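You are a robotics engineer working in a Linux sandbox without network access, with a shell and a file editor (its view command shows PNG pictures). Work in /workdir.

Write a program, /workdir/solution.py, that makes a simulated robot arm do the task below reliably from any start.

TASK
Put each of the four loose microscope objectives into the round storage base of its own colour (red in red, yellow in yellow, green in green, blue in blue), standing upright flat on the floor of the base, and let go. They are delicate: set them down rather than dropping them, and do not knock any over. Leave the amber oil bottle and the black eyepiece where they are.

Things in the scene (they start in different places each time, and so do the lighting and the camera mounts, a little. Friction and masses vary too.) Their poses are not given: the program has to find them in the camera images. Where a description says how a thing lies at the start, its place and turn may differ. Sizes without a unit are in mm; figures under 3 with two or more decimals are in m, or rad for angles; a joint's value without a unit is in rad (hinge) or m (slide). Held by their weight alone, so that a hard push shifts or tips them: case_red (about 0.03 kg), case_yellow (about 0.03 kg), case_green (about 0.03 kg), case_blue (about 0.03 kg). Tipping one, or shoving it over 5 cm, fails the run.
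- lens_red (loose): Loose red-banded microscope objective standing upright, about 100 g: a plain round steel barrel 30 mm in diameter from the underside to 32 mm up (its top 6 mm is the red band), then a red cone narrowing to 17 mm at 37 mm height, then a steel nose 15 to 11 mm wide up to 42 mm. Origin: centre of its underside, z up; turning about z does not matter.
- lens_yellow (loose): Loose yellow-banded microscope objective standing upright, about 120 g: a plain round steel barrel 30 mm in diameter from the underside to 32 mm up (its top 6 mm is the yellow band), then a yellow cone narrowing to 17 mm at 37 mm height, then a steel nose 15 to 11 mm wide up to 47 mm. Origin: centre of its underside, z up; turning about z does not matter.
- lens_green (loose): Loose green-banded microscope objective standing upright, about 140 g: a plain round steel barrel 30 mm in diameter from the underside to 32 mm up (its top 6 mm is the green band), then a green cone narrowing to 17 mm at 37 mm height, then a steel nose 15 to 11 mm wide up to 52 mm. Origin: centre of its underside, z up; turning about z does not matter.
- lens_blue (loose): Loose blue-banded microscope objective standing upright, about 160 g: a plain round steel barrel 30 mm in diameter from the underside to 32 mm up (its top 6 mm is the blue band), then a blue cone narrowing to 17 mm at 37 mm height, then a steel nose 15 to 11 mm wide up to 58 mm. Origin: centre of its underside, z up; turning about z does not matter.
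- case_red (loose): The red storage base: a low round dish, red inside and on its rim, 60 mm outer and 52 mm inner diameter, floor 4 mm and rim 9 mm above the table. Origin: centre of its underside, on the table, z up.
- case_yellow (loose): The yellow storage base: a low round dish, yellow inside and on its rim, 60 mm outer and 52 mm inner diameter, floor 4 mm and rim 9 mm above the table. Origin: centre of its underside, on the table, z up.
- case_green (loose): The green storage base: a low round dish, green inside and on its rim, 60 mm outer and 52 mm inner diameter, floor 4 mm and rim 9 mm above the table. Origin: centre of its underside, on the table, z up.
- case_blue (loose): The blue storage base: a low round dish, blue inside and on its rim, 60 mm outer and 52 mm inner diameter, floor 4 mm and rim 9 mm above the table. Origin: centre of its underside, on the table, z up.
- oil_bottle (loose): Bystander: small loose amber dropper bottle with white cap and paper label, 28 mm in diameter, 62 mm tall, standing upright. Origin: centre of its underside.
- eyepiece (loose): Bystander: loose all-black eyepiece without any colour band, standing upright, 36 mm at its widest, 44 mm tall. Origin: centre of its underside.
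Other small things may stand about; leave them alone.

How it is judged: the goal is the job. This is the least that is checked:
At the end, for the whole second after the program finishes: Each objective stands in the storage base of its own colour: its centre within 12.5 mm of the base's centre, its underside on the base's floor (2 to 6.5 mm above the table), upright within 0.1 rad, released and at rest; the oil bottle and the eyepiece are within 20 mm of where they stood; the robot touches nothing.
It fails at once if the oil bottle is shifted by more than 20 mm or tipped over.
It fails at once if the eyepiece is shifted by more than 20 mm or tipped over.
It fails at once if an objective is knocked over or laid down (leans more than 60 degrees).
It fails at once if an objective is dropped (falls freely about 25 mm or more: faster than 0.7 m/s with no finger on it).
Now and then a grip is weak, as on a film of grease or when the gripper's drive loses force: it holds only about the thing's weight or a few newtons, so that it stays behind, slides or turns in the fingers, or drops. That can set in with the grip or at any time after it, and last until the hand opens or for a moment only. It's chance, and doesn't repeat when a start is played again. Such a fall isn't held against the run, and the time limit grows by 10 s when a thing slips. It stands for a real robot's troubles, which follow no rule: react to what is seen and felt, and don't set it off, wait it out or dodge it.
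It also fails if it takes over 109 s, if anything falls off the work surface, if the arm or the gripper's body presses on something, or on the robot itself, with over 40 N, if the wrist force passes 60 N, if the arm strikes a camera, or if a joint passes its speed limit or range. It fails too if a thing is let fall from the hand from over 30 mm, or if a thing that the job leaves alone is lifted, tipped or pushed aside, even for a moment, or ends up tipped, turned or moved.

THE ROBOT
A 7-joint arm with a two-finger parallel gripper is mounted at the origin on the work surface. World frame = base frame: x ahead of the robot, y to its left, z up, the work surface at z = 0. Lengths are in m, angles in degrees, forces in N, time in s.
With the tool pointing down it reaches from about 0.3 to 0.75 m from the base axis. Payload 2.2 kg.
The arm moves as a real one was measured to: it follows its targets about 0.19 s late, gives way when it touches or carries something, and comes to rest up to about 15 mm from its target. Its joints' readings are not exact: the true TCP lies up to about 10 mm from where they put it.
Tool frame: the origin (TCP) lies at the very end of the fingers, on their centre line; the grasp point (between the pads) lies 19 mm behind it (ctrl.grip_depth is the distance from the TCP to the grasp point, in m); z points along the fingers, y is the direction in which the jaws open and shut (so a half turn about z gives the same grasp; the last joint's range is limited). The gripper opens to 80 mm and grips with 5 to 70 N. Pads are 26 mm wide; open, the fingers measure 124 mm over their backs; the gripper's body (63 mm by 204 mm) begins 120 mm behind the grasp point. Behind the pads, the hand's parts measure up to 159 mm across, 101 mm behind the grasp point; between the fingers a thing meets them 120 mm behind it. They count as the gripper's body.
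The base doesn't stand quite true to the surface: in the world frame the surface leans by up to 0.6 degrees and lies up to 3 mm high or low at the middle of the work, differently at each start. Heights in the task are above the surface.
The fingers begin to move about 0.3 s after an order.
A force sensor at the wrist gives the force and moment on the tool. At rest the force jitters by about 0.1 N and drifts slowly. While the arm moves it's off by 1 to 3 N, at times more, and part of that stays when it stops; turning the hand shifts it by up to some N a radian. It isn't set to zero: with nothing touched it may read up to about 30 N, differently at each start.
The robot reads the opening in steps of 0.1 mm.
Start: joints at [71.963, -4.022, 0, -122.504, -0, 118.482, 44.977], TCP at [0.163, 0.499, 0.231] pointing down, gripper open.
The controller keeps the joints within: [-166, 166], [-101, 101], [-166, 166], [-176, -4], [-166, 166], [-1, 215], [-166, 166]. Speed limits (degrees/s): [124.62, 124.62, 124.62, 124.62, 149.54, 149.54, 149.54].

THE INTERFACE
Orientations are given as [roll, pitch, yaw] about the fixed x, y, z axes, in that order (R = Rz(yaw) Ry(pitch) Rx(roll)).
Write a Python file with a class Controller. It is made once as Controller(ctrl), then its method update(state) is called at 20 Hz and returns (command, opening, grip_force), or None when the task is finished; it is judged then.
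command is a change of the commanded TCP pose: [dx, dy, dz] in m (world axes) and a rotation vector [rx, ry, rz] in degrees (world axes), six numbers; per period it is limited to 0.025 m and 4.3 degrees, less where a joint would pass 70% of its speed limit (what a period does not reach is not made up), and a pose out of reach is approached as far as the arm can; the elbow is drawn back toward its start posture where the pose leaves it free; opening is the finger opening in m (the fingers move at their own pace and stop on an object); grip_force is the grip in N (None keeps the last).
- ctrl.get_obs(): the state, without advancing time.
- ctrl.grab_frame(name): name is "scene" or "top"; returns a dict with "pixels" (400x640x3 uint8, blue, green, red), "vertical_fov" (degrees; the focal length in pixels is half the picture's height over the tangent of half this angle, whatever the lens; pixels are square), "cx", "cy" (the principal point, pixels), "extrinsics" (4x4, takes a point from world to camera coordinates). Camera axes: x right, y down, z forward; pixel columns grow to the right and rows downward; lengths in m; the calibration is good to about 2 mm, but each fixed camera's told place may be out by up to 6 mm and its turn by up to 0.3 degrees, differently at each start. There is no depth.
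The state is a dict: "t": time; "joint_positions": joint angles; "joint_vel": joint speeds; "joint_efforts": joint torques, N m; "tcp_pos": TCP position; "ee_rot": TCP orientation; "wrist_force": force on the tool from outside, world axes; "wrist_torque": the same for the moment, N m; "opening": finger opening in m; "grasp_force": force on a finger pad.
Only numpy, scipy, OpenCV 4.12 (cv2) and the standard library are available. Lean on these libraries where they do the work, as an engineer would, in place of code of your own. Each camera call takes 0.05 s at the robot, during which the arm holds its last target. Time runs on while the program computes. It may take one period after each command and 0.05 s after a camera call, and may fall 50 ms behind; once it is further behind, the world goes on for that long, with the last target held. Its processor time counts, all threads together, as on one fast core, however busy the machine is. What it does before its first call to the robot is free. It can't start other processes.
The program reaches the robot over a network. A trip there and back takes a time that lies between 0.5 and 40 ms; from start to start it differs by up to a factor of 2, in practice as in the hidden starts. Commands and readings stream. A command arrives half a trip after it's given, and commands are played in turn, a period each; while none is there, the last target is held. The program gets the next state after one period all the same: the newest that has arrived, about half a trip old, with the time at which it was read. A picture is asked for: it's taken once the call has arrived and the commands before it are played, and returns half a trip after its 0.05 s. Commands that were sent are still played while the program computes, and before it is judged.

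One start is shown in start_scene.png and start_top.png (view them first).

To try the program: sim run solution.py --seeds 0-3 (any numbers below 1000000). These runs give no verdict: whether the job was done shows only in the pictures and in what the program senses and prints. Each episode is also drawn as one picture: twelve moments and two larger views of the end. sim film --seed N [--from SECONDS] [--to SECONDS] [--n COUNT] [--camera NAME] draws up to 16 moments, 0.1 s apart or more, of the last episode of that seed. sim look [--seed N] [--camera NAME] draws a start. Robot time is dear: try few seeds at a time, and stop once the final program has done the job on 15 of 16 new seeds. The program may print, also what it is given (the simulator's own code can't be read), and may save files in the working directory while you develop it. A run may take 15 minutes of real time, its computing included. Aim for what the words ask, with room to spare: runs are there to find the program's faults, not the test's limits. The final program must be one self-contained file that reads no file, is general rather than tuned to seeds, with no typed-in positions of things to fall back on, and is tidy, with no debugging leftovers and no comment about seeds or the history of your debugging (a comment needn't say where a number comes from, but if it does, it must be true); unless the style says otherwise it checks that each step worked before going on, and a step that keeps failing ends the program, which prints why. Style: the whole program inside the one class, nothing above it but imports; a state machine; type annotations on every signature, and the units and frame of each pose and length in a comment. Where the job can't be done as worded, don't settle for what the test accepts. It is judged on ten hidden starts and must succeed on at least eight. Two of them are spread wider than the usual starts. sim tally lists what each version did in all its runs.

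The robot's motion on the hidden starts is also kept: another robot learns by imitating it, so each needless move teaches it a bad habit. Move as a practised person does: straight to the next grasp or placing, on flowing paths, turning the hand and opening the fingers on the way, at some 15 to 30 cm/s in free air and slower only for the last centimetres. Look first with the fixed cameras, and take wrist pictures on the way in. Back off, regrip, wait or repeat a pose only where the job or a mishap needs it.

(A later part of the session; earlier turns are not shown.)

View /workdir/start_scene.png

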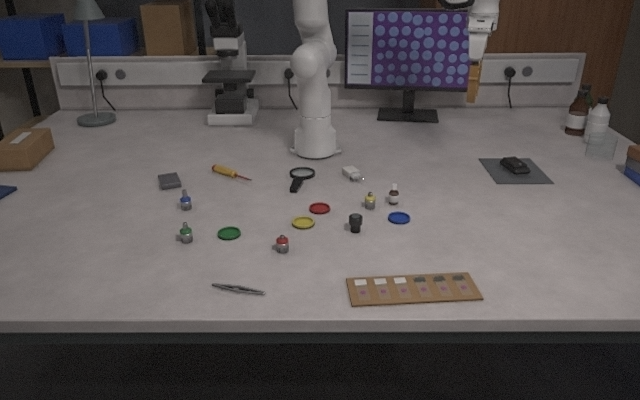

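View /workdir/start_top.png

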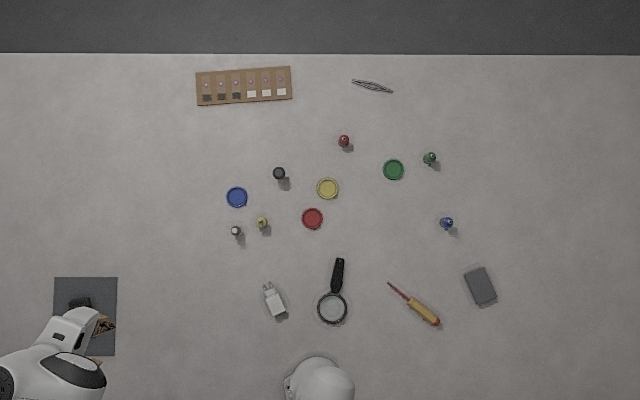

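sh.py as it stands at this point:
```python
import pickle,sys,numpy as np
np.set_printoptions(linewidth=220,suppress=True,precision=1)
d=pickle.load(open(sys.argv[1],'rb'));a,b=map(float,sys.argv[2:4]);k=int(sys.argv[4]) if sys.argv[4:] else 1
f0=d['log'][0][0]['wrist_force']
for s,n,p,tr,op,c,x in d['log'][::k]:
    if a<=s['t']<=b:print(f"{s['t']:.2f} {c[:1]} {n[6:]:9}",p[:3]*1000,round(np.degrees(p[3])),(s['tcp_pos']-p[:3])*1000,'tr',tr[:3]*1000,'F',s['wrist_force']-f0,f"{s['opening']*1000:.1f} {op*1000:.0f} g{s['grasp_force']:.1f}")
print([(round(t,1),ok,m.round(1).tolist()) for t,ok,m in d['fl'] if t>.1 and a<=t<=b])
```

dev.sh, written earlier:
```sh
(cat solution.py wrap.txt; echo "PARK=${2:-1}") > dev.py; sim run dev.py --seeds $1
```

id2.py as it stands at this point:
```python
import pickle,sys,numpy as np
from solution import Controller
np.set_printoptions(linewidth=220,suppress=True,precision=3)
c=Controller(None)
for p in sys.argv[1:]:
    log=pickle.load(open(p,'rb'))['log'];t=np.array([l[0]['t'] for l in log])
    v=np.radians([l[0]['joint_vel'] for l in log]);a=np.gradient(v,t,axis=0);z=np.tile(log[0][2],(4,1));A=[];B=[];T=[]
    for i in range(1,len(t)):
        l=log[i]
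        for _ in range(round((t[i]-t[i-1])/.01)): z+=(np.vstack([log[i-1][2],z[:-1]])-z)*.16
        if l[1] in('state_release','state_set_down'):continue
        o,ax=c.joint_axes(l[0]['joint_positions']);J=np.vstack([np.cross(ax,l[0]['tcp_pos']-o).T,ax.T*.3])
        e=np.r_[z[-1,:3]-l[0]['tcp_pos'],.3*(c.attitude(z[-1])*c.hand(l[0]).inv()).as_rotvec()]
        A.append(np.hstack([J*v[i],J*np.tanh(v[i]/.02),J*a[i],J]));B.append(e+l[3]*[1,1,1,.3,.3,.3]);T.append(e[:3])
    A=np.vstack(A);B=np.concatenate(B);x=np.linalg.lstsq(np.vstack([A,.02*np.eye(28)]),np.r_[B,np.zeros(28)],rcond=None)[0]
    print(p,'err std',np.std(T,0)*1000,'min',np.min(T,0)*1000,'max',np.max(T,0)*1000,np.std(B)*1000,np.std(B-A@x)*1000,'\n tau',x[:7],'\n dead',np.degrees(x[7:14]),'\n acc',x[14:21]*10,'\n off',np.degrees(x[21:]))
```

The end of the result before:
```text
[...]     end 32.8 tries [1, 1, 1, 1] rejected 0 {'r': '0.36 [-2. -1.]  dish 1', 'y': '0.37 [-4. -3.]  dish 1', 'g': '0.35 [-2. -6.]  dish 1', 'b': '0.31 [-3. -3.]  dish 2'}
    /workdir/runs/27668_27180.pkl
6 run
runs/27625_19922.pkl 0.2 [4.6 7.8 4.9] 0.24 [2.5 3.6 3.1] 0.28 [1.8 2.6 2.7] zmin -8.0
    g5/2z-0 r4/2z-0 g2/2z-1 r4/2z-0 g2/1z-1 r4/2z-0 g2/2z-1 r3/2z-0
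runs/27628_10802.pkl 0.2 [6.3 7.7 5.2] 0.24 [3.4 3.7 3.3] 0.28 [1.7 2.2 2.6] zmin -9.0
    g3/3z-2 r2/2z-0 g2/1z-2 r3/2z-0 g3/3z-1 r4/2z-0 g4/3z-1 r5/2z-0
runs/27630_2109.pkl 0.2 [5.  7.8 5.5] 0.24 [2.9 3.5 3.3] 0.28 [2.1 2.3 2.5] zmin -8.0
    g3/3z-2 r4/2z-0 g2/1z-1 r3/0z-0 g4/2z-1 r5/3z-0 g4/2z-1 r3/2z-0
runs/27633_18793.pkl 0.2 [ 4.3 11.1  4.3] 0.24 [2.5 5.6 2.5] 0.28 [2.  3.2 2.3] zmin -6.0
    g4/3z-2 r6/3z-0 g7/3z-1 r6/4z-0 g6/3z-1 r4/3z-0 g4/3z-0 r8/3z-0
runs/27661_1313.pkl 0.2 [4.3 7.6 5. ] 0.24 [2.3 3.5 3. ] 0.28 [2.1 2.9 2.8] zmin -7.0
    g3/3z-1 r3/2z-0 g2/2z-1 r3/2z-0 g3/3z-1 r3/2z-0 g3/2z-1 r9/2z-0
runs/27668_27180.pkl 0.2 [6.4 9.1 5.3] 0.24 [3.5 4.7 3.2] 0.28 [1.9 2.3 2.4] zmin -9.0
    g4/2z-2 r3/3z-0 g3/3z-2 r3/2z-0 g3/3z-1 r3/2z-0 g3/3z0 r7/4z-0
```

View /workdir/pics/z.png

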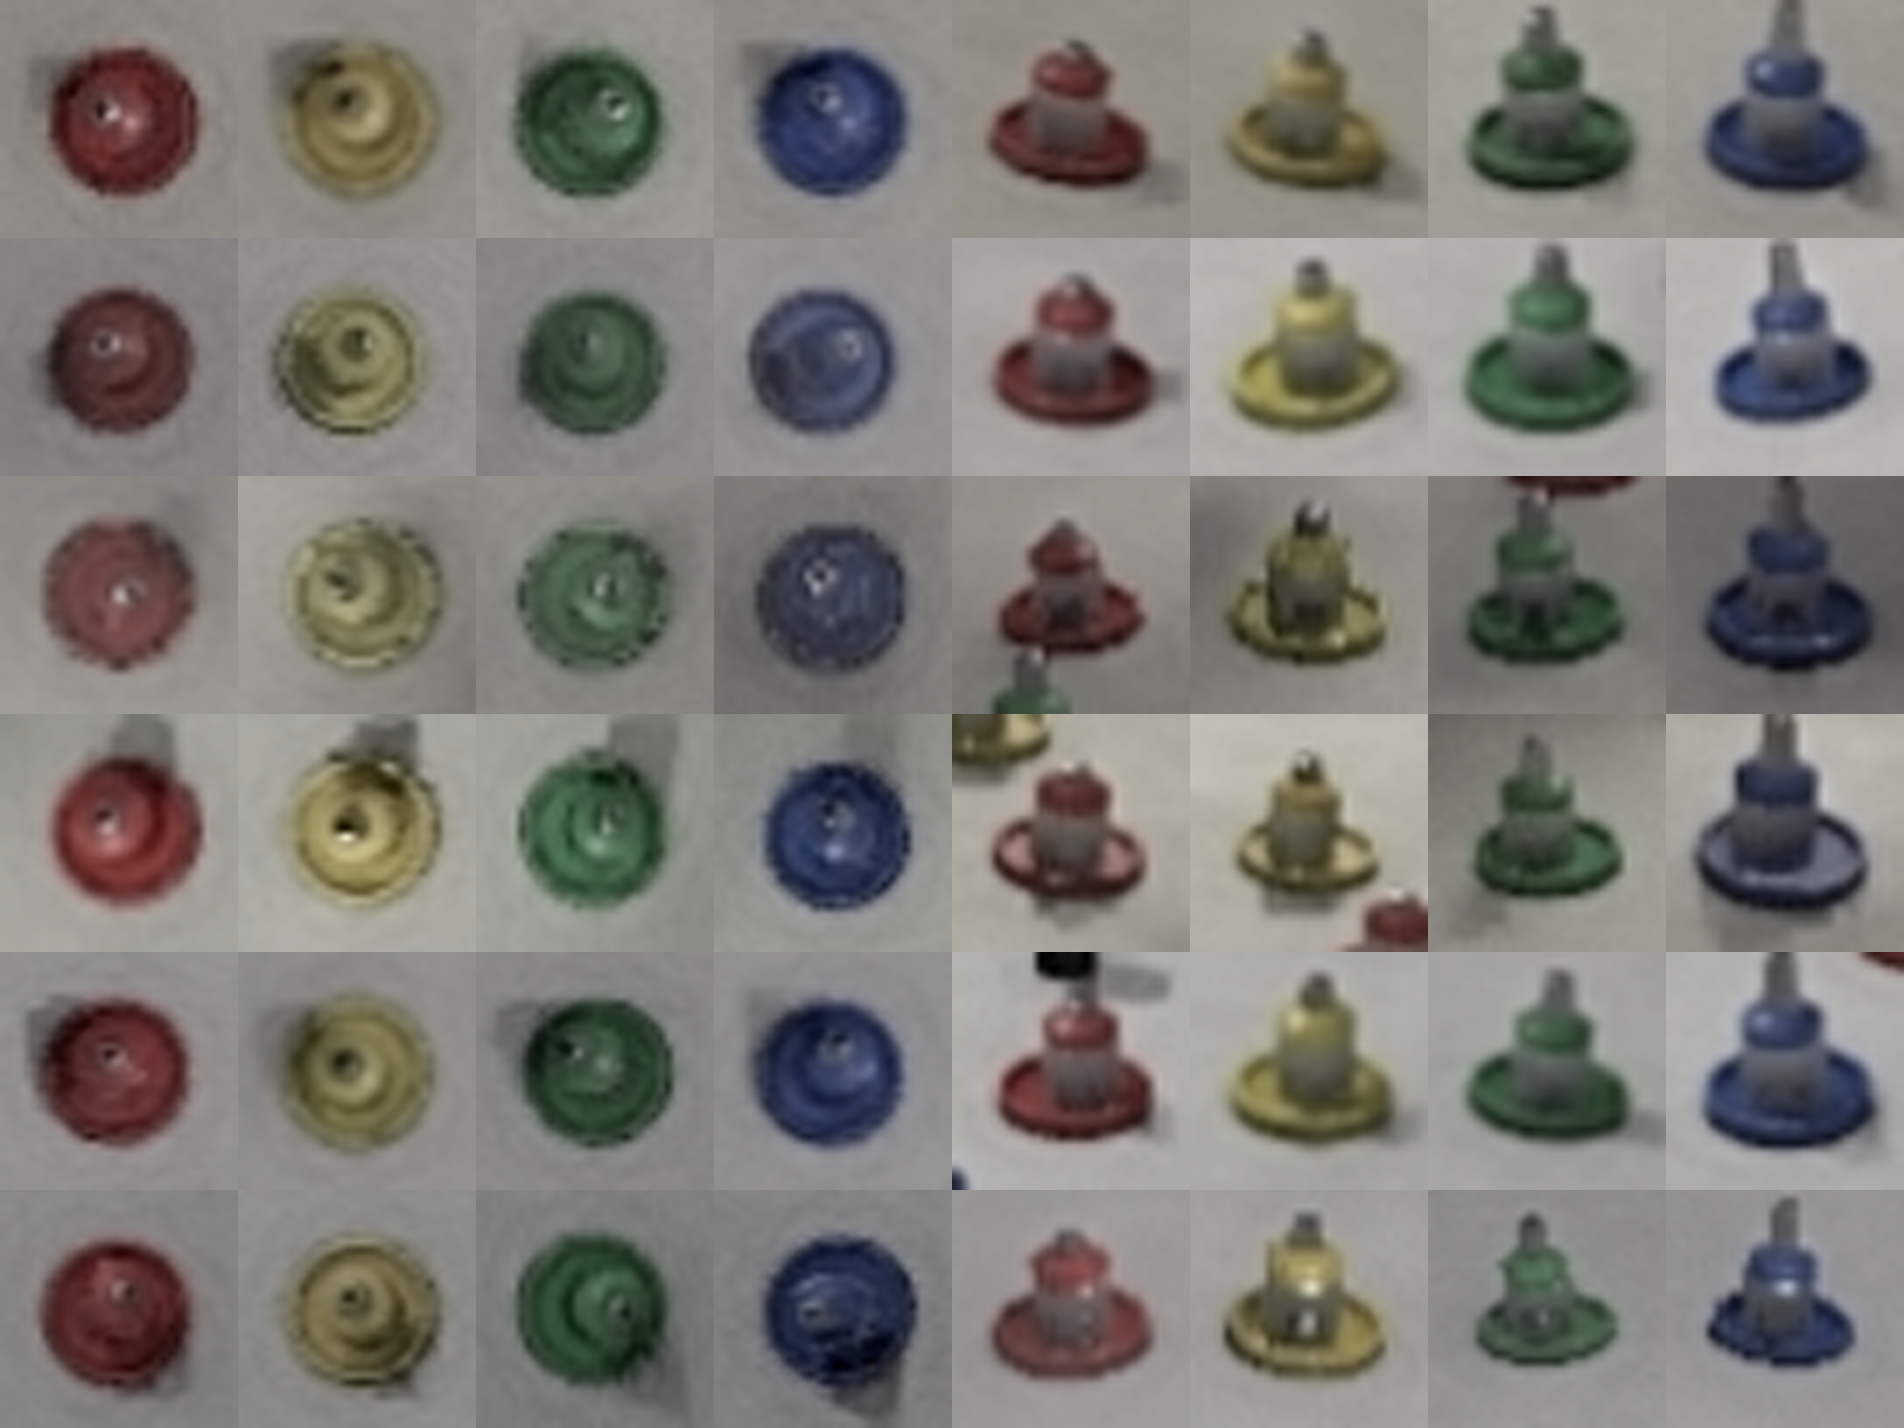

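```bash
cd /workdir; python3 sh.py runs/27661* 27.6 29.7 2 | cut -c1-130; python3 sh.py runs/27633* 35.8 37.8 2 | cut -c1-130; sed -i 's/z=np.tile(log\[0\]\[2\],(4,1));/PP=np.array([l[2] for l in log]);tc=np.r_[t[1:]-.05,t[-1]];/; s/        for _ in range(round.*/        z=np.array([[np.interp(t[i]-.275,tc,PP[:,k]) for k in range(5)]])/; s/c=Controller(None)/c=Controller(None)/' id2.py; python3 id2.py runs/*
```

```text
27.62 g carry     [574.1 312.6  93.1] 27 [ -2.4 -63.5   0.6] tr [ 1.2 -4.1  2.2] F [-1.1  0.2  1. ] 27.4 0 g25.0
27.72 g carry     [574.9 329.4  93.1] 27 [ -2.1 -57.7   0.7] tr [ 1.2 -4.2  2.2] F [ 2.9  0.9 -1.2] 27.4 0 g25.0
27.82 g carry     [575.4 341.2  91.2] 27 [ -1.8 -47.    2.6] tr [ 1.1 -4.2  2.2] F [ 2.9 -0.1 -3. ] 27.4 0 g25.0
27.92 g carry     [575.7 348.1  86.3] 27 [ -1.8 -33.6   7.2] tr [ 1.1 -4.3  2.1] F [ 1.9  1.4 -2.1] 27.4 0 g25.0
28.02 g carry     [575.8 350.   78.4] 27 [ -1.5 -19.2  14.2] tr [ 1.2 -4.4  2.2] F [-0.7  1.1  0.2] 27.4 0 g25.0
28.12 g set_down  [578.1 350.6  67.4] 27 [-3.9 -9.7 21.9] tr [ 1.3 -4.4  2.2] F [ 0.6 -0.2 -0.2] 27.4 0 g25.0
28.22 g set_down  [582.  351.7  53.5] 27 [-9.  -7.1 29.7] tr [ 1.6 -4.1  2.3] F [-0.9  0.7 -1.5] 27.4 0 g25.0
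28.32 g set_down  [582.6 351.9  39.7] 27 [-8.5 -6.4 34.6] tr [ 1.8 -3.6  2.4] F [-0.3 -1.2 -1.6] 27.4 0 g25.0
28.42 g set_down  [582.6 351.9  29. ] 27 [-5.  -6.6 33.9] tr [ 1.9 -3.   2.6] F [-0.   0.8 -0. ] 27.4 0 g25.0
28.52 g set_down  [582.6 351.9  21.3] 27 [-2.8 -7.5 27.5] tr [ 2.1 -2.1  2.7] F [ 1.1  0.9 -0.6] 27.4 0 g25.0
28.62 g set_down  [582.6 351.9  16.6] 27 [-2.7 -8.2 18.1] tr [ 2.5 -1.   3. ] F [ 0.2 -0.4 -2.1] 27.4 0 g25.0
28.72 g set_down  [582.6 351.9  14. ] 27 [-3.7 -7.9  9.1] tr [2.9 0.  3.5] F [-0.2 -0.8 -1.2] 27.4 0 g25.0
28.82 g set_down  [582.6 351.9  12. ] 27 [-4.4 -7.8  3.6] tr [3.5 1.  4.1] F [-0.7 -0.1 -2. ] 27.4 0 g25.0
28.92 g set_down  [582.6 351.9  10. ] 27 [-4.4 -7.8  1.9] tr [4.  2.  4.7] F [-0.5  0.1 -2. ] 27.4 0 g25.0
29.02 g set_down  [582.6 351.9   8. ] 27 [-3.4 -7.6  2.9] tr [4.5 3.  5.1] F [-0.1 -0.4 -1.8] 27.4 0 g25.0
29.12 g set_down  [582.6 351.9   6. ] 27 [-2.6 -6.4  5. ] tr [4.9 3.9 5.3] F [-0.7  0.  -0.9] 27.4 0 g25.0
29.22 g set_down  [582.6 351.9   4. ] 27 [-2.1 -4.6  6.8] tr [5.2 4.5 5.3] F [-0.9 -0.3  1.2] 27.4 0 g25.0
29.32 g set_down  [582.6 351.9   2. ] 27 [-1.1 -3.5  8.8] tr [5.4 5.  5. ] F [0.2 0.1 0.1] 27.4 0 g25.0
29.42 g set_down  [582.6 351.9  -0. ] 27 [-0.1 -2.9 10.7] tr [5.4 5.4 4.5] F [-0.8 -0.4  2. ] 27.4 0 g25.0
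29.52 g release   [582.6 351.9  10.7] 27 [ 0.8 -2.2 -0. ] tr [5.4 5.4 4.5] F [-1.  -0.9  3.1] 27.4 43 g25.0
29.62 g release   [582.6 351.9  10.7] 27 [ 1.6 -1.6  0.2] tr [5.4 5.4 4.5] F [ 0.5 -0.3 -1.4] 27.4 43 g25.0
[]
35.81 r carry     [493.4 285.9  91.5] -13 [  6.  -62.4   1.5] tr [ 2.6 -5.8  2. ] F [-0.4  0.3 -1.4] 27.3 0 g25.0
35.91 r carry     [492.4 300.1  90.9] -13 [  5.3 -53.9   2.1] tr [ 2.6 -5.9  1.9] F [ 0.7 -2.2 -0.2] 27.3 0 g25.0
36.01 r carry     [491.7 309.3  87.4] -13 [  4.2 -41.6   5.5] tr [ 2.6 -5.9  1.9] F [ 2.1 -0.3 -1.7] 27.3 0 g25.0
36.11 r carry     [491.4 313.5  80.9] -13 [  3.2 -27.7  11.6] tr [ 2.5 -5.9  1.9] F [ 0.   2.6 -0.3] 27.3 0 g25.0
36.21 r carry     [491.9 314.2  71.5] -13 [  1.1 -15.6  18.9] tr [ 2.5 -5.8  1.9] F [-0.9  1.1 -1.1] 27.3 0 g25.0
36.31 r set_down  [495.7 316.7  59.2] -13 [ -4.5 -11.7  26.3] tr [ 2.5 -5.4  2. ] F [-1.   1.2  0. ] 27.3 0 g25.0
36.41 r set_down  [497.9 318.2  44.9] -13 [ -6.7 -10.8  33.1] tr [ 2.5 -4.7  2. ] F [-0.1  0.5 -0.5] 27.3 0 g25.0
36.51 r set_down  [497.9 318.2  32.9] -13 [-4.4 -9.9 34.8] tr [ 2.4 -4.1  2.1] F [-1.4 -0.1 -0.8] 27.3 0 g25.0
36.61 r set_down  [497.9 318.2  24. ] -13 [-1.4 -9.2 31. ] tr [ 2.3 -3.2  2.3] F [-0.4  1.7 -1.1] 27.3 0 g25.0
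36.71 r set_down  [497.9 318.2  18. ] -13 [-0.9 -9.2 22.7] tr [ 2.4 -2.   2.5] F [ 1.2  0.9 -1.6] 27.3 0 g25.0
36.81 r set_down  [497.9 318.2  14.8] -13 [-1.9 -8.8 13.2] tr [ 2.6 -0.8  2.8] F [-1.7  0.  -1.5] 27.3 0 g25.0
36.91 r set_down  [497.9 318.2  12.7] -13 [-3.4 -7.7  6.1] tr [3.  0.2 3.3] F [-0.3  0.4 -2.7] 27.3 0 g25.0
37.01 r set_down  [497.9 318.2  10.7] -13 [-4.4 -7.   2.9] tr [3.5 1.1 3.8] F [-0.3  0.3 -1.3] 27.3 0 g25.0
37.11 r set_down  [497.9 318.2   8.7] -13 [-4.1 -6.9  2.8] tr [4.1 2.  4.3] F [-0.4  0.2 -1.2] 27.3 0 g25.0
37.21 r set_down  [497.9 318.2   6.7] -13 [-2.9 -6.9  4.4] tr [4.5 2.9 4.5] F [-0.1 -0.6 -0.3] 27.3 0 g25.0
37.31 r set_down  [497.9 318.2   4.7] -13 [-1.9 -6.1  6.1] tr [4.7 3.7 4.6] F [-0.3  0.6 -1. ] 27.3 0 g25.0
37.41 r set_down  [497.9 318.2   2.7] -13 [-1.5 -4.5  7.4] tr [4.9 4.4 4.4] F [-0.3  0.6 -1.2] 27.3 0 g25.0
37.51 r set_down  [497.9 318.2   0.7] -13 [-0.8 -3.4  8.8] tr [5.1 4.9 4.2] F [ 0.1 -0.  -0.1] 27.3 0 g25.0
37.61 r set_down  [497.9 318.2   9.3] -13 [ 0.3 -2.8  0. ] tr [5.1 5.1 3.9] F [-1.2 -0.8  2.7] 27.3 43 g25.0
37.71 r release   [497.9 318.2   9.3] -13 [ 1.1 -2.3 -0. ] tr [5.1 5.1 3.9] F [-0.9 -0.8  3.6] 27.3 43 g25.0
[]
runs/27625_19922.pkl err std [1.618 2.406 2.547] min [-5.49  -5.295 -9.908] max [3.657 7.889 4.003] 2.4271407689112245 1.9069204736391068 
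 tau [-0.016 -0.011 -0.014 -0.01  -0.018 -0.028 -0.021] 
 dead [ 0.058 -0.015 -0.123 -0.007 -0.016  0.079  0.039] 
 acc [ 0.035  0.04   0.033  0.028 -0.064  0.023 -0.015] 
 off [-0.215 -0.101  0.304 -0.067 -0.206  0.159 -0.016]
runs/27628_10802.pkl err std [1.571 1.794 2.431] min [-4.71  -3.51  -9.936] max [3.788 6.593 2.728] 2.1009886882703435 1.5851104516430208 
 tau [-0.011 -0.009 -0.011 -0.003 -0.026 -0.017 -0.017] 
 dead [ 0.045  0.069 -0.048  0.073  0.024  0.102  0.149] 
 acc [ 0.038  0.038  0.014  0.027  0.018  0.027 -0.03 ] 
 off [ 0.044 -0.038 -0.009  0.039 -0.062  0.099  0.002]
runs/27630_2109.pkl err std [2.015 2.128 2.451] min [ -7.705  -5.964 -10.527] max [4.962 5.801 2.507] 2.121906170322334 1.703368233511412 
 tau [-0.02   0.002 -0.007 -0.002 -0.014 -0.015 -0.011] 
 dead [ 0.176 -0.064 -0.073  0.017  0.046  0.084  0.006] 
 acc [0.028 0.046 0.016 0.03  0.021 0.02  0.012] 
 off [-0.185 -0.062  0.231  0.007 -0.133  0.066  0.146]
runs/27633_18793.pkl err std [1.838 2.644 2.045] min [-6.171 -7.366 -8.917] max [3.761 7.602 2.851] 2.490723876164988 1.7862858061405977 
 tau [-0.022 -0.007 -0.024 -0.011 -0.02  -0.021 -0.021] 
 dead [ 0.106 -0.026 -0.067  0.017 -0.032  0.041  0.024] 
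 acc [ 0.017  0.049 -0.005  0.032 -0.009  0.027 -0.023] 
 off [-0.009  0.049 -0.003  0.223  0.015 -0.097 -0.07 ]
runs/27661_1313.pkl err std [1.956 2.514 2.541] min [-6.097 -4.878 -9.567] max [4.489 7.709 2.468] 2.290582733722781 1.673781745325657 
 tau [-0.019 -0.014 -0.028 -0.013  0.002 -0.026 -0.026] 
 dead [ 0.052  0.042 -0.026  0.063 -0.089  0.104  0.142] 
 acc [0.038 0.045 0.018 0.028 0.021 0.028 0.014] 
 off [-0.055 -0.026  0.065  0.03  -0.068  0.116 -0.051]
runs/27668_27180.pkl err std [1.966 1.971 2.244] min [ -5.469  -4.044 -10.423] max [4.333 6.143 3.185] 2.174554263967773 1.7588394246725991 
 tau [-0.01   0.004 -0.012 -0.003  0.011 -0.003 -0.008] 
 dead [ 0.061 -0.029 -0.105  0.041 -0.118 -0.018 -0.061] 
 acc [0.033 0.046 0.014 0.032 0.019 0.028 0.001] 
 off [-0.25   0.035  0.283  0.186  0.008 -0.05  -0.179]
```

```bash
cd /workdir && cat -n solution.py | sed -n 1,460p
```

```bash
cd /workdir && cat -n solution.py | sed -n '461,$p'
```

```bash
cd /workdir && cat dev.sh wrap.txt tr.py sh.py ed.py; ls runs; sim tally
```

```text
     1	import itertools
     2	from typing import Any, Callable, Optional
     3	
     4	import cv2
     5	import numpy as np
     6	from scipy.spatial.distance import cdist
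     7	from scipy.spatial.transform import Rotation
     8	
     9	
    10	class Controller:
    11	    """Stands four microscope objectives ("lenses") in the storage bases ("dishes") of their colours.
    12	
    13	    The fixed cameras find the things. A Kalman filter fits the errors of the cameras, the joint
    14	    readings and the table to them, to the fingers (seen from the front) and to the wrist's round
    15	    cap (seen from above).
    16	
    17	    Each state_* method is a state and returns the next one, or None to end. A lens goes through
    18	    reach, straddle, grip, carry, set_down, release and check. One that slips is put down and taken
    19	    anew. One that has fallen over is laid on a clear spot, gripped aslant and swung upright.
    20	
    21	    Lengths are in m, angles in rad, forces in N and times in s unless noted. Points and x, y are in
    22	    the world frame; heights are above the table. A pose is [x, y, z, yaw, tilt] in the world frame:
    23	    the TCP as the joints read it, and the hand's true turn; tilt is about the jaw axis, 0 being down.
    24	    """
    25	
    26	    PERIOD = 0.05
    27	    MAX_TRIES = 5  # approaches to one lens
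    28	
    29	    # The things. Rings are (radius, height over the thing's underside) in m and bound a round part.
    30	    HUES = {"red": 358.0, "yellow": 48.0, "green": 133.0, "blue": 226.0}  # degrees
    31	    CHROMAS = {"red": 0.21, "yellow": 0.2, "green": 0.13, "blue": 0.19}  # of a band, the table's brightness being 1
    32	    COLOURED_RINGS = {"dish": ((0.028, 0.009), (0.028, 0.005)),
    33	                      "lens": ((0.015, 0.026), (0.015, 0.032), (0.0085, 0.037))}
    34	    LENS_HEIGHTS = {"red": 0.042, "yellow": 0.047, "green": 0.052, "blue": 0.058}  # m
    35	    LENS_RADIUS = 0.015  # m
    36	    DISH_FLOOR = 0.004  # m, height
    37	    # Obstacles as upright cylinders, (radius, height) in m.
    38	    DISH_POST = (0.030, 0.009)
    39	    TALL_POST = (0.018, 0.050)
    40	
    41	    # The robot. Links are modified DH rows: (a in m, d in m, twist in degrees).
    42	    LINKS = ((0, 0.333, 0), (0, 0, -90), (0, 0.316, 90), (0.0825, 0, 90),
    43	             (-0.0825, 0.384, -90), (0, 0, 90), (0.088, 0, 90))
    44	    # A finger's wedge in the tool frame: (distance behind the tip, thickness) in m.
    45	    FINGER = np.array([[0.0, 0.0015], [0.02, 0.012], [0.04, 0.0205], [0.06, 0.0275],
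    46	                       [0.075, 0.032], [0.115, 0.038]])
    47	    PAD_WIDTH = 0.026  # m
    48	    CAP_RADIUS = 0.0325  # m
    49	    CAP_BEHIND = 0.385  # m from the TCP, along the tool's -z
    50	    JOINT_ERRORS = np.array([0, -6, 3.4, -7, 25, -5, 0]) / 1000  # true angles less readings, as seen by the cameras
    51	    LAG, SERVO_LAG = 0.275, 0.11  # s from a command to the reading that shows it, and the servo's share of that
    52	    # Its servo, as fitted to recorded motion: a spring and a damper on each joint (N m/rad, N m s/rad) and
    53	    # on the TCP (N/m and N s/m along, N m/rad and N m s/rad about world axes), against friction and a bias (N m).
    54	    JOINT_SPRING, TCP_SPRING = np.diag([122, 53, 169, 22, 54, 70, 4.8]), np.diag([261] * 3 + [5.9] * 3)
    55	    JOINT_DAMPER, TCP_DAMPER = np.diag([15.5, 9.8, 20, 5.6, 4, 7, 0.56]), np.diag([18] * 3 + [0.77] * 3)
    56	    FRICTION = np.array([0.19, 1.03, 0.9, 0.68, 1.54, 1.95, 0.17])
    57	    BIAS = np.array([0.09, 0.51, -0.29, 0.13, -0.2, 0.44, -0.03])
    58	    TRIM_LIMIT = np.array([0.02] * 3 + [0.06] * 3)  # m and rad
    59	
    60	    # Heights of the finger tips in m: gripping a standing lens, a lying one, a lying one aslant; travelling.
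    61	    GRIP_HEIGHT, LYING_HEIGHT, SLANT_HEIGHT = 0.009, 0.007, 0.014
    62	    LOW_HEIGHT, HIGH_HEIGHT = 0.042, 0.095
    63	    OPEN, RELEASE = 0.056, 0.043  # m, finger openings
    64	    GRIP_FORCE = 25.0
    65	    # Paces, as (speed in m/s, acceleration in m/s^2).
    66	    BRISK, CARRY, DESCENT, CREEP = (0.28, 0.6), (0.23, 0.5), (0.16, 0.3), (0.02, 0.2)
    67	    YAW_SPEED, TILT_SPEED = 1.1, 0.6  # rad/s
    68	
    69	    # Layout of the filter's vector. A camera has a shift (m) and a turn (rad) in its own frame, a zoom
    70	    # and a distortion; the table has a level (m) and two slopes; each thing's x, y (m) follow.
    71	    CAMERA = {"top": slice(0, 8), "scene": slice(8, 16)}
    72	    JOINTS = slice(16, 23)
    73	    TABLE = slice(23, 26)
    74	
    75	    def __init__(self, ctrl: Any) -> None:
    76	        self.ctrl = ctrl
    77	        self.state: Optional[Callable] = self.state_start
    78	        self.obs: dict = {}
    79	        self.entered = 0.0  # when the present state began
    80	
    81	        self.things = list(itertools.product(self.COLOURED_RINGS, self.HUES))
    82	        camera = [0.0035] * 3 + [0.003] * 3 + [0.002, 0.005]
    83	        spread = camera * 2 + [0.004, 0.004, 0.004, 0.004, 0.008, 0.004, 0.004] + [0.002, 0.006, 0.006] + [0.05] * 2 * len(self.things)
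    84	        self.x = np.zeros(len(spread))
    85	        self.x[self.JOINTS] = self.JOINT_ERRORS
    86	        self.cov = np.diag(np.square(spread))
    87	        self.frames: dict = {}  # the latest pictures with the arm out of the way
    88	        self.backdrop = np.zeros(0)  # where the scene camera saw bare table in them
    89	        self.bystanders = np.zeros((0, 2))  # x, y in m
    90	        self.seen_at: list = []  # x, y in m where the hand has been seen
    91	        self.decoys: list = []  # x, y in m of other things with a lens's colour
    92	
    93	        self.placed: set = set()
    94	        self.tries = dict.fromkeys(self.HUES, 0)
    95	        self.colour = ""  # the lens in work
    96	        self.heading: Optional[float] = None  # where its nose points (about world z), if it is lying
    97	        self.site = "lens"  # where the hand is bound: "dish", or "lens" for the lens's spot on the table
    98	        self.hold = np.zeros(3)  # m, the TCP from the held lens's foot, in world axes turned by the yaw
    99	        self.slipped = False
   100	        self.unseen: dict = {}  # by colour, lenses let go but not yet seen standing: (site, whether it felt right)
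   101	        self.forces: list = []  # vertical wrist forces on the present trip
   102	
   103	        self.pose = np.zeros(5)  # where the hand should be now
   104	        self.home = np.zeros(5)  # the start pose, which is out of the cameras' way
   105	        self.moves: list = []  # overlapping smooth changes of the pose
   106	        self.history: list = []  # (time, pose) of the latest commands
   107	        self.sense = np.zeros(7)  # which way each joint last moved, -1 to 1
   108	        self.trim = np.zeros(6)  # integrated tracking error: m and rotation vector, world axes
   109	        self.sent = (np.zeros(3), Rotation.identity())  # commanded TCP position (m) and orientation, world frame
   110	        self.opening = self.OPEN
   111	
   112	    def update(self, state: dict) -> Optional[tuple]:
   113	        """Runs the present state, then returns one period's command."""
   114	        self.obs = state
   115	        self.forces.append(state["wrist_force"][2])
   116	        following = self.state()
   117	        if following != self.state:
   118	            self.state, self.entered = following, self.obs["t"]
   119	        if self.state is None:
   120	            return None
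   121	        return self.steer(), self.opening, self.GRIP_FORCE
   122	
   123	    # ------------------------------------------------------------------ states
   124	
   125	    def state_start(self) -> Optional[Callable]:
   126	        """Takes over the arm's pose and finds everything."""
   127	        if not self.frames:
   128	            self.home = np.array([*self.obs["tcp_pos"], np.radians(self.obs["ee_rot"][2]), 0.0])
   129	            self.pose = self.home.copy()
   130	            self.sent = (self.obs["tcp_pos"].copy(), self.read_hand(self.obs))
   131	        views = self.photograph()
   132	        missing = self.find_things(views, self.things)
   133	        if missing:
   134	            return self.state_start if self.elapsed() < 2.0 else self.give_up(f"cannot see {missing}")
   135	        self.bystanders = self.find_bystanders(views["top"])
   136	        self.decoys = [xy for colour in self.HUES for xy in self.coloured_spots(views["top"], colour)
   137	                       if cdist([xy], [self.spot(*thing) for thing in self.things]).min() > 0.02]
   138	        return self.set_off()
   139	
   140	    def state_reach(self) -> Optional[Callable]:
   141	        """Travels to above the lens and corrects the aim there."""
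   142	        if self.bumped(12.0):
   143	            return self.give_up("the hand ran into something")
   144	        if len(self.moves) > 1:
   145	            return self.state_reach
   146	        if self.needs_look():
   147	            self.look()
   148	        self.aim(self.goal(self.pick_height()))
   149	        return self.state_straddle
   150	
   151	    def state_straddle(self) -> Optional[Callable]:
   152	        """Brings the open fingers round the lens."""
   153	        miss = self.obs["tcp_pos"] - self.pose[:3]
   154	        if self.bumped(5.0):
   155	            self.halt()
   156	            if self.pose[2] > self.goal(self.pick_height() + 0.006)[2]:
   157	                return self.step_back("the fingers touched something on the way down")
   158	        elif self.moves or np.linalg.norm(miss[:2]) > 0.003 or abs(miss[2]) > 0.004:
   159	            return self.state_straddle if self.elapsed() < 6.0 else self.step_back("the hand did not get there")
   160	        self.opening = 0.0
   161	        return self.state_grip
   162	
   163	    def state_grip(self) -> Optional[Callable]:
   164	        """Looks about while the fingers close, and sets off once they grip the barrel."""
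   165	        if self.elapsed() < 0.1:
   166	            self.confirm(self.look())
   167	        if self.on_barrel() and self.obs["grasp_force"] > 0.9 * self.GRIP_FORCE:
   168	            return self.lift()
   169	        if self.elapsed() < 1.5:
   170	            return self.state_grip
   171	        print(f"{self.colour}: the fingers have no firm grip on the barrel")
   172	        return self.let_go(felt_right=False)
   173	
   174	    def state_carry(self) -> Optional[Callable]:
   175	        """Carries the lens to above its site and corrects the aim there."""
   176	        if self.obs["opening"] < 0.006 or self.is_slipping():
   177	            return self.handle_slip()
   178	        if self.bumped(12.0):
   179	            return self.give_up("the lens ran into something")
   180	        if len(self.moves) > 1:
   181	            return self.state_carry
   182	        if self.needs_look() and not self.slipped:
   183	            self.look()
   184	        margin = min(0.025 if self.slipped else 0.005, self.pose[2] - self.seat(0.0)[2])  # m to creep down
   185	        self.aim(self.seat(margin))
   186	        left = max(move["duration"] - move["time"] for move in self.moves)
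   187	        self.add_move([0, 0, -margin - 0.018, 0, 0], max(left - 0.1, 0.0), self.CREEP)
   188	        return self.state_set_down
   189	
   190	    def state_set_down(self) -> Optional[Callable]:
   191	        """Lowers the lens, creeping at the end, until it is borne from below."""
   192	        if self.obs["opening"] < 0.006 or self.is_slipping():
   193	            return self.handle_slip()
   194	        above = self.obs["tcp_pos"][2] - self.seat(0.0)[2]
   195	        if self.bumped(3.0 if above < 0.006 or self.slipped else 6.0):
   196	            return self.put_down(felt_right=above < 0.0035 and not self.slipped)
   197	        if above < (-0.001 if self.slipped else -0.005) or not self.moves:
   198	            return self.put_down(felt_right=False)
   199	        return self.state_set_down
   200	
   201	    def state_release(self) -> Optional[Callable]:
   202	        """Waits for the fingers to open, then takes a lying lens aslant or goes on."""
   203	        if self.obs["opening"] < 2 * self.LENS_RADIUS + 0.005 or self.elapsed() < 0.35:
   204	            return self.state_release if self.elapsed() < 2.0 else self.give_up("the fingers do not open")
   205	        _, felt_right = self.unseen[self.colour]
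   206	        if self.heading is not None:
   207	            return self.slant() if felt_right else self.step_back("the lying lens is not under control")
   208	        if self.site == "dish":
   209	            self.placed.add(self.colour)
   210	            if felt_right and len(self.placed) < len(self.HUES):
   211	                return self.set_off()
   212	        self.add_move([0, 0, self.goal(self.HIGH_HEIGHT)[2] - self.pose[2], 0, 0])
   213	        return self.state_check
   214	
   215	    def state_check(self) -> Optional[Callable]:
   216	        """Rises clear after a doubtful or the last release, and checks that what was let go stands."""
   217	        if self.moves:
   218	            return self.state_check
   219	        self.confirm(self.ctrl.grab_frame("scene")["pixels"])
   220	        for colour, (site, felt_right) in self.unseen.items():
   221	            if not (felt_right and site == "dish" and self.is_hidden(colour)):
   222	                self.colour = colour
   223	                return self.step_back("the lens is not seen standing where it should")
   224	        return self.set_off()
   225	
   226	    def state_search(self) -> Optional[Callable]:
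   227	        """After a mishap, moves out of the cameras' way and finds out how the lens has ended up."""
   228	        if self.moves:
   229	            return self.state_search
   230	        views = self.photograph()
   231	        self.placed.discard(self.colour)
   232	        self.unseen.pop(self.colour, None)
   233	        loose = [thing for thing in self.things if thing[1] not in self.placed and thing != ("lens", self.colour)]
   234	        self.find_things(views, loose, within=0.07)
   235	        if not self.find_stray(views):
   236	            return self.state_search if self.elapsed() < 8.0 else self.give_up(f"cannot find the {self.colour} lens")
   237	        if self.heading is None and np.linalg.norm(self.spot("lens", self.colour) - self.spot("dish", self.colour)) < 0.011:
   238	            self.placed.add(self.colour)
   239	        return self.state_check if self.unseen and self.heading is None else self.set_off()
   240	
   241	    # ------------------------------------------------------------- transitions
   242	
   243	    def set_off(self) -> Optional[Callable]:
   244	        """Starts for the next lens, or ends when none is left."""
   245	        if len(self.placed) == len(self.HUES):
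   246	            print("All four objectives stand in their bases.")
   247	            return None
   248	        if self.heading is None:
   249	            self.colour = self.next_colour()
   250	        self.tries[self.colour] += 1
   251	        if self.tries[self.colour] > self.MAX_TRIES:
   252	            return self.give_up(f"the {self.colour} lens is not placed after {self.MAX_TRIES} tries")
   253	        xy = self.spot("lens", self.colour)
   254	        yaws = None if self.heading is None else self.heading + np.pi * np.arange(-2, 3)
   255	        yaw, _ = self.best_yaw(xy, self.pose[3], self.posts(self.colour, self.placed), self.OPEN, yaws)
   256	        self.site, self.opening = "lens", self.OPEN
   257	        self.travel(self.goal(self.pick_height()), yaw, self.HIGH_HEIGHT)
   258	        return self.state_reach
   259	
   260	    def lift(self) -> Callable:
   261	        """Notes how the lens is held and starts for its dish, or for the next step in standing it up."""
   262	        lens, dish = self.spot("lens", self.colour), self.spot("dish", self.colour)
   263	        posts = self.posts(self.colour, self.placed)
   264	        self.slipped = False
   265	        offset = self.obs["tcp_pos"] - self.goal(self.support(lens))
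   266	        self.hold = Rotation.from_euler("z", -self.pose[3]).apply(offset) * [1, 0, 1]
   267	        if self.heading is None:
   268	            self.site = "dish"
   269	            yaw, _ = self.best_yaw(dish, self.pose[3], posts, self.RELEASE)
   270	            self.travel(self.seat(0.005), yaw, *self.route(lens, dish, (self.pose[3], yaw), posts))
   271	        elif abs(self.pose[4]) < 0.1:
   272	            xy = self.clear_spot(lens, 0.075, (0.48, 0.64))
   273	            yaw = np.arctan2(xy[1], xy[0]) + np.pi / 2
   274	            self.heading += yaw - self.pose[3]
   275	            self.relocate("lens", self.colour, xy, 0.002)
   276	            self.travel(self.seat(0.005), yaw, self.HIGH_HEIGHT)
   277	        else:
   278	            middle = np.array([0.0, 0.0, self.LENS_RADIUS])
   279	            self.heading, self.hold = None, middle + Rotation.from_euler("y", -2 * self.pose[4]).apply(self.hold - middle)
   280	            self.travel(self.seat(0.005), self.pose[3], self.LOW_HEIGHT, tilt=-self.pose[4])
   281	        return self.state_carry
   282	
   283	    def slant(self) -> Callable:
   284	        """Leans the open hand over the lying lens's nose, so that a quarter turn back will stand it up."""
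   285	        tilt = np.copysign(np.pi / 4, np.cos(self.heading - self.pose[3]))
   286	        self.add_move([*(self.goal(self.SLANT_HEIGHT) - self.pose[:3]), 0, 0])
   287	        self.add_move([0, 0, 0, 0, tilt], 0.1)
   288	        self.forces = []
   289	        del self.unseen[self.colour]
   290	        return self.state_straddle
   291	
   292	    def handle_slip(self) -> Callable:
   293	        """Makes for the nearest place where the lens can be put down, unless it is already gone."""
   294	        if self.obs["opening"] < 0.006:
   295	            return self.step_back("the lens has slipped out of the fingers")
   296	        print(f"{self.colour}: the lens is slipping; putting it down")
   297	        self.slipped, self.moves = True, []
   298	        here = self.pose[:2]
   299	        if np.linalg.norm(self.spot(self.site, self.colour) - here) > 0.08:
   300	            self.site = "lens"
   301	            if np.linalg.norm(self.spot("lens", self.colour) - here) > 0.02:
   302	                self.relocate("lens", self.colour, self.clear_spot(here, 0.04, (0.35, 0.72)), 0.002)
   303	        goal = self.seat(0.025)
   304	        goal[2] = min(goal[2], self.pose[2])
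   305	        far = np.linalg.norm(goal[:2] - here) > 0.025
   306	        self.travel(goal, self.pose[3], self.pose[2] + 0.015 * far, tilt=self.pose[4])
   307	        return self.state_carry
   308	
   309	    def put_down(self, felt_right: bool) -> Callable:
   310	        """Lets go, noting just where the lens is left if that is on the table."""
   311	        if self.site == "lens":
   312	            self.x[self.slot("lens", self.colour)] += (self.obs["tcp_pos"] - self.seat(0.0))[:2]
   313	        return self.let_go(felt_right)
   314	
   315	    def let_go(self, felt_right: bool) -> Callable:
   316	        """Stops pressing and opens the fingers a little."""
   317	        self.halt()
   318	        self.opening = self.RELEASE
   319	        self.unseen[self.colour] = (self.site, felt_right)
   320	        return self.state_release
   321	
   322	    def step_back(self, why: str) -> Callable:
   323	        """Takes the empty hand out of the cameras' way."""
   324	        print(f"{self.colour}: {why}; looking again")
   325	        self.halt()
   326	        self.opening = self.OPEN
   327	        self.travel(self.home[:3], self.home[3], self.HIGH_HEIGHT)
   328	        return self.state_search
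   329	
   330	    def give_up(self, why: str) -> None:
   331	        print(f"Stopping: {why}.")
   332	
   333	    def elapsed(self) -> float:
   334	        return self.obs["t"] - self.entered
   335	
   336	    def on_barrel(self) -> bool:
   337	        """Whether the opening is that of the barrel, less what the pads give."""
   338	        return -0.006 < self.obs["opening"] - 2 * self.LENS_RADIUS < 0.003
   339	
   340	    def is_slipping(self) -> bool:
   341	        """Whether the grip has just begun to fail."""
   342	        return not self.slipped and not (self.on_barrel() and self.obs["grasp_force"] > 0.7 * self.GRIP_FORCE)
   343	
   344	    def bumped(self, force: float) -> bool:
   345	        """Whether something has pushed the hand up by this force for two readings."""
   346	        return len(self.forces) > 6 and min(self.forces[-2:]) - np.median(self.forces[-50:]) > force
   347	
   348	    # ---------------------------------------------------------------- planning
   349	
   350	    def tall_things(self, colour: str, placed: set) -> np.ndarray:
   351	        """The x, y (m) of the bystanders and of all lenses but one."""
   352	        others = [self.spot("dish" if c in placed else "lens", c) for c in self.HUES if c != colour]
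   353	        return np.vstack([self.bystanders, others])
   354	
   355	    def posts(self, colour: str, placed: set) -> np.ndarray:
   356	        """What is in the way of work on one lens: rows of x, y, radius, height in m."""
   357	        return np.array([[*xy, *self.TALL_POST] for xy in self.tall_things(colour, placed)]
   358	                        + [[*self.spot("dish", c), *self.DISH_POST] for c in self.HUES])
   359	
   360	    def gaps(self, xy: np.ndarray, yaw: np.ndarray, posts: np.ndarray, opening: float, height: float) -> np.ndarray:
   361	        """The least gap (m) between the posts and the fingers, for each of an array of places and yaws."""
   362	        dx, dy = np.moveaxis(posts[:, :2] - xy[..., None, :], -1, 0)
   363	        cos, sin = np.cos(yaw)[..., None], np.sin(yaw)[..., None]
   364	        back = opening / 2 + np.interp(posts[:, 3] - height, *self.FINGER.T)
   365	        return (np.hypot(np.maximum(np.abs(dx * cos + dy * sin) - self.LENS_RADIUS, 0),
   366	                         np.maximum(np.abs(dy * cos - dx * sin) - back, 0)) - posts[:, 2]).min(axis=-1)
   367	
   368	    def best_yaw(self, xy: np.ndarray, yaw_now: float, posts: np.ndarray, opening: float,
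   369	                 yaws: Optional[np.ndarray] = None) -> tuple:
   370	        """The yaw for the fingers at xy that best trades clearance against turning, and its cost in m."""
   371	        bearing = np.arctan2(xy[1], xy[0])
   372	        yaws = yaw_now + np.radians(np.arange(-180, 181, 5)) if yaws is None else yaws
   373	        yaws = yaws[np.abs(yaws - bearing - np.radians(10)) < np.radians(105)]  # the last joint's range
   374	        posts = posts[np.linalg.norm(posts[:, :2] - xy, axis=1) > 0.02]
   375	        lack = np.maximum(0.02 - self.gaps(xy, yaws, posts, opening, self.GRIP_HEIGHT), 0)
   376	        cost = 0.05 * np.abs(yaws - yaw_now) + 0.03 * (yaws - bearing) ** 2 + 1500 * lack ** 2
   377	        return yaws[cost.argmin()], cost.min()
   378	
   379	    def route(self, start: np.ndarray, end: np.ndarray, yaws: tuple, posts: np.ndarray) -> tuple:
   380	        """How to carry a lens from start to end (x, y): low, bowing round tall things if it can, else over them.
   381	
   382	        Returns the height of the finger tips and how far the way's middle is bowed (x, y), in m.
   383	        """
   384	        share = np.linspace(0, 1, 40)
   385	        way = end - start
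   386	        side = np.array([-way[1], way[0]]) / max(np.linalg.norm(way), 0.25)
   387	        bows = np.outer(sorted(np.linspace(-0.1, 0.1, 21), key=abs), side)
   388	        paths = start + np.outer(share, way) + bows[:, None] * (4 * share * (1 - share))[:, None]
   389	        tall = posts[posts[:, 3] > self.DISH_POST[1]]
   390	        gaps = self.gaps(paths, np.interp(share, [0, 1], yaws), tall, 2 * self.LENS_RADIUS, 0.025)
   391	        radii = np.linalg.norm(paths[:, 5:-5], axis=2)
   392	        free = (gaps.min(axis=1) > 0.017) & (radii.min(axis=1) > 0.33) & (radii.max(axis=1) < 0.75)
   393	        return (self.LOW_HEIGHT, bows[free.argmax()]) if free.any() else (self.HIGH_HEIGHT, np.zeros(2))
   394	
   395	    def next_colour(self) -> str:
   396	        """The first lens of the order that is shortest and roomiest."""
   397	        def cheapest(xy: np.ndarray, placed: frozenset) -> tuple:
   398	            options = []
   399	            for colour in (c for c in self.HUES if c not in placed):
   400	                lens, dish = self.spot("lens", colour), self.spot("dish", colour)
   401	                if (colour, placed) not in known:
   402	                    posts = self.posts(colour, placed)
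   403	                    yaw, pick = self.best_yaw(lens, 0.0, posts, self.OPEN)
   404	                    last_yaw, put = self.best_yaw(dish, yaw, posts, self.RELEASE)
   405	                    height, bow = self.route(lens, dish, (yaw, last_yaw), posts)
   406	                    rest, _ = cheapest(dish, placed | {colour})
   407	                    known[colour, placed] = pick + put + 5 * height + np.linalg.norm(bow) + rest
   408	                options.append((np.linalg.norm(lens - xy) + known[colour, placed], colour))
   409	            return min(options, default=(0.0, ""))
   410	
   411	        known: dict = {}
   412	        return cheapest(self.pose[:2], frozenset(self.placed))[1]
   413	
   414	    def clear_spot(self, near: np.ndarray, room: float, radii: tuple) -> np.ndarray:
   415	        """The x, y closest to near, between two distances from the base, with this much room round it (m)."""
   416	        radius, bearing = np.meshgrid(np.arange(*radii, 0.005), np.arange(-0.7, 0.7, 0.01))
   417	        spots = np.c_[(radius * np.cos(bearing)).ravel(), (radius * np.sin(bearing)).ravel()]
   418	        posts = self.posts(self.colour, self.placed)
   419	        lack = np.maximum(room - (cdist(spots, posts[:, :2]) - posts[:, 2]).min(axis=1), 0)
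   420	        return spots[np.argmin(np.linalg.norm(spots - near, axis=1) + 100 * lack)]
   421	
   422	    def dish_distance(self, xy: np.ndarray) -> float:
   423	        """How far xy is from the nearest dish's centre, in m."""
   424	        return min(np.linalg.norm(self.spot("dish", colour) - xy) for colour in self.HUES)
   425	
   426	    def support(self, xy: np.ndarray) -> float:
   427	        """The height (m) of what bears a lens at xy."""
   428	        return self.DISH_FLOOR if self.dish_distance(xy) < 0.04 else 0.0
   429	
   430	    def pick_height(self) -> float:
   431	        """The height (m) of the finger tips for gripping the lens in work, clear of any dish's rim."""
   432	        xy = self.spot("lens", self.colour)
   433	        if self.heading is None:
   434	            return self.GRIP_HEIGHT + self.support(xy)
   435	        return self.DISH_POST[1] + 0.002 if self.dish_distance(xy) < 0.065 else self.LYING_HEIGHT
   436	
   437	    def goal(self, height: float) -> np.ndarray:
   438	        """The TCP reading (x, y, z) that puts the finger tips at this height over the present site."""
   439	        error = self.lever(self.obs["joint_positions"], self.obs["tcp_pos"]) @ self.x[self.JOINTS]
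   440	        return self.on_table(self.spot(self.site, self.colour), height, self.x) - error
   441	
   442	    def seat(self, height: float) -> np.ndarray:
   443	        """The TCP reading (x, y, z) that holds the lens this far above its seat at the present site."""
   444	        support = self.support(self.spot(self.site, self.colour))
   445	        return self.goal(support + height) + Rotation.from_euler("z", self.pose[3]).apply(self.hold)
   446	
   447	    # ------------------------------------------------------------------ motion
   448	
   449	    def timing(self, change: np.ndarray, pace: tuple, bow: Any = (0, 0)) -> tuple:
   450	        """The duration of a change of pose at a pace, and of each of its two ramps."""
   451	        length, (speed, acceleration) = np.hypot(np.linalg.norm(change[:3]), 3 * np.linalg.norm(bow)), pace
   452	        steady = max(length / speed, abs(change[3]) / self.YAW_SPEED, abs(change[4]) / self.TILT_SPEED, 0.15)
   453	        ramp = max(length / steady / acceleration, np.abs(change[3:]).max() / steady / 2.5, 0.1)
   454	        if ramp > steady:
   455	            ramp = steady = np.sqrt(ramp * steady)
   456	        return steady + ramp, ramp
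   457	
   458	    def add_move(self, change: Any, delay: float = 0.0, pace: tuple = BRISK, bow: Any = (0, 0)) -> None:
   459	        """Adds a smooth change of pose on top of those under way; its middle is bowed by (x, y) in m."""
   460	        change = np.array(change, float)
```

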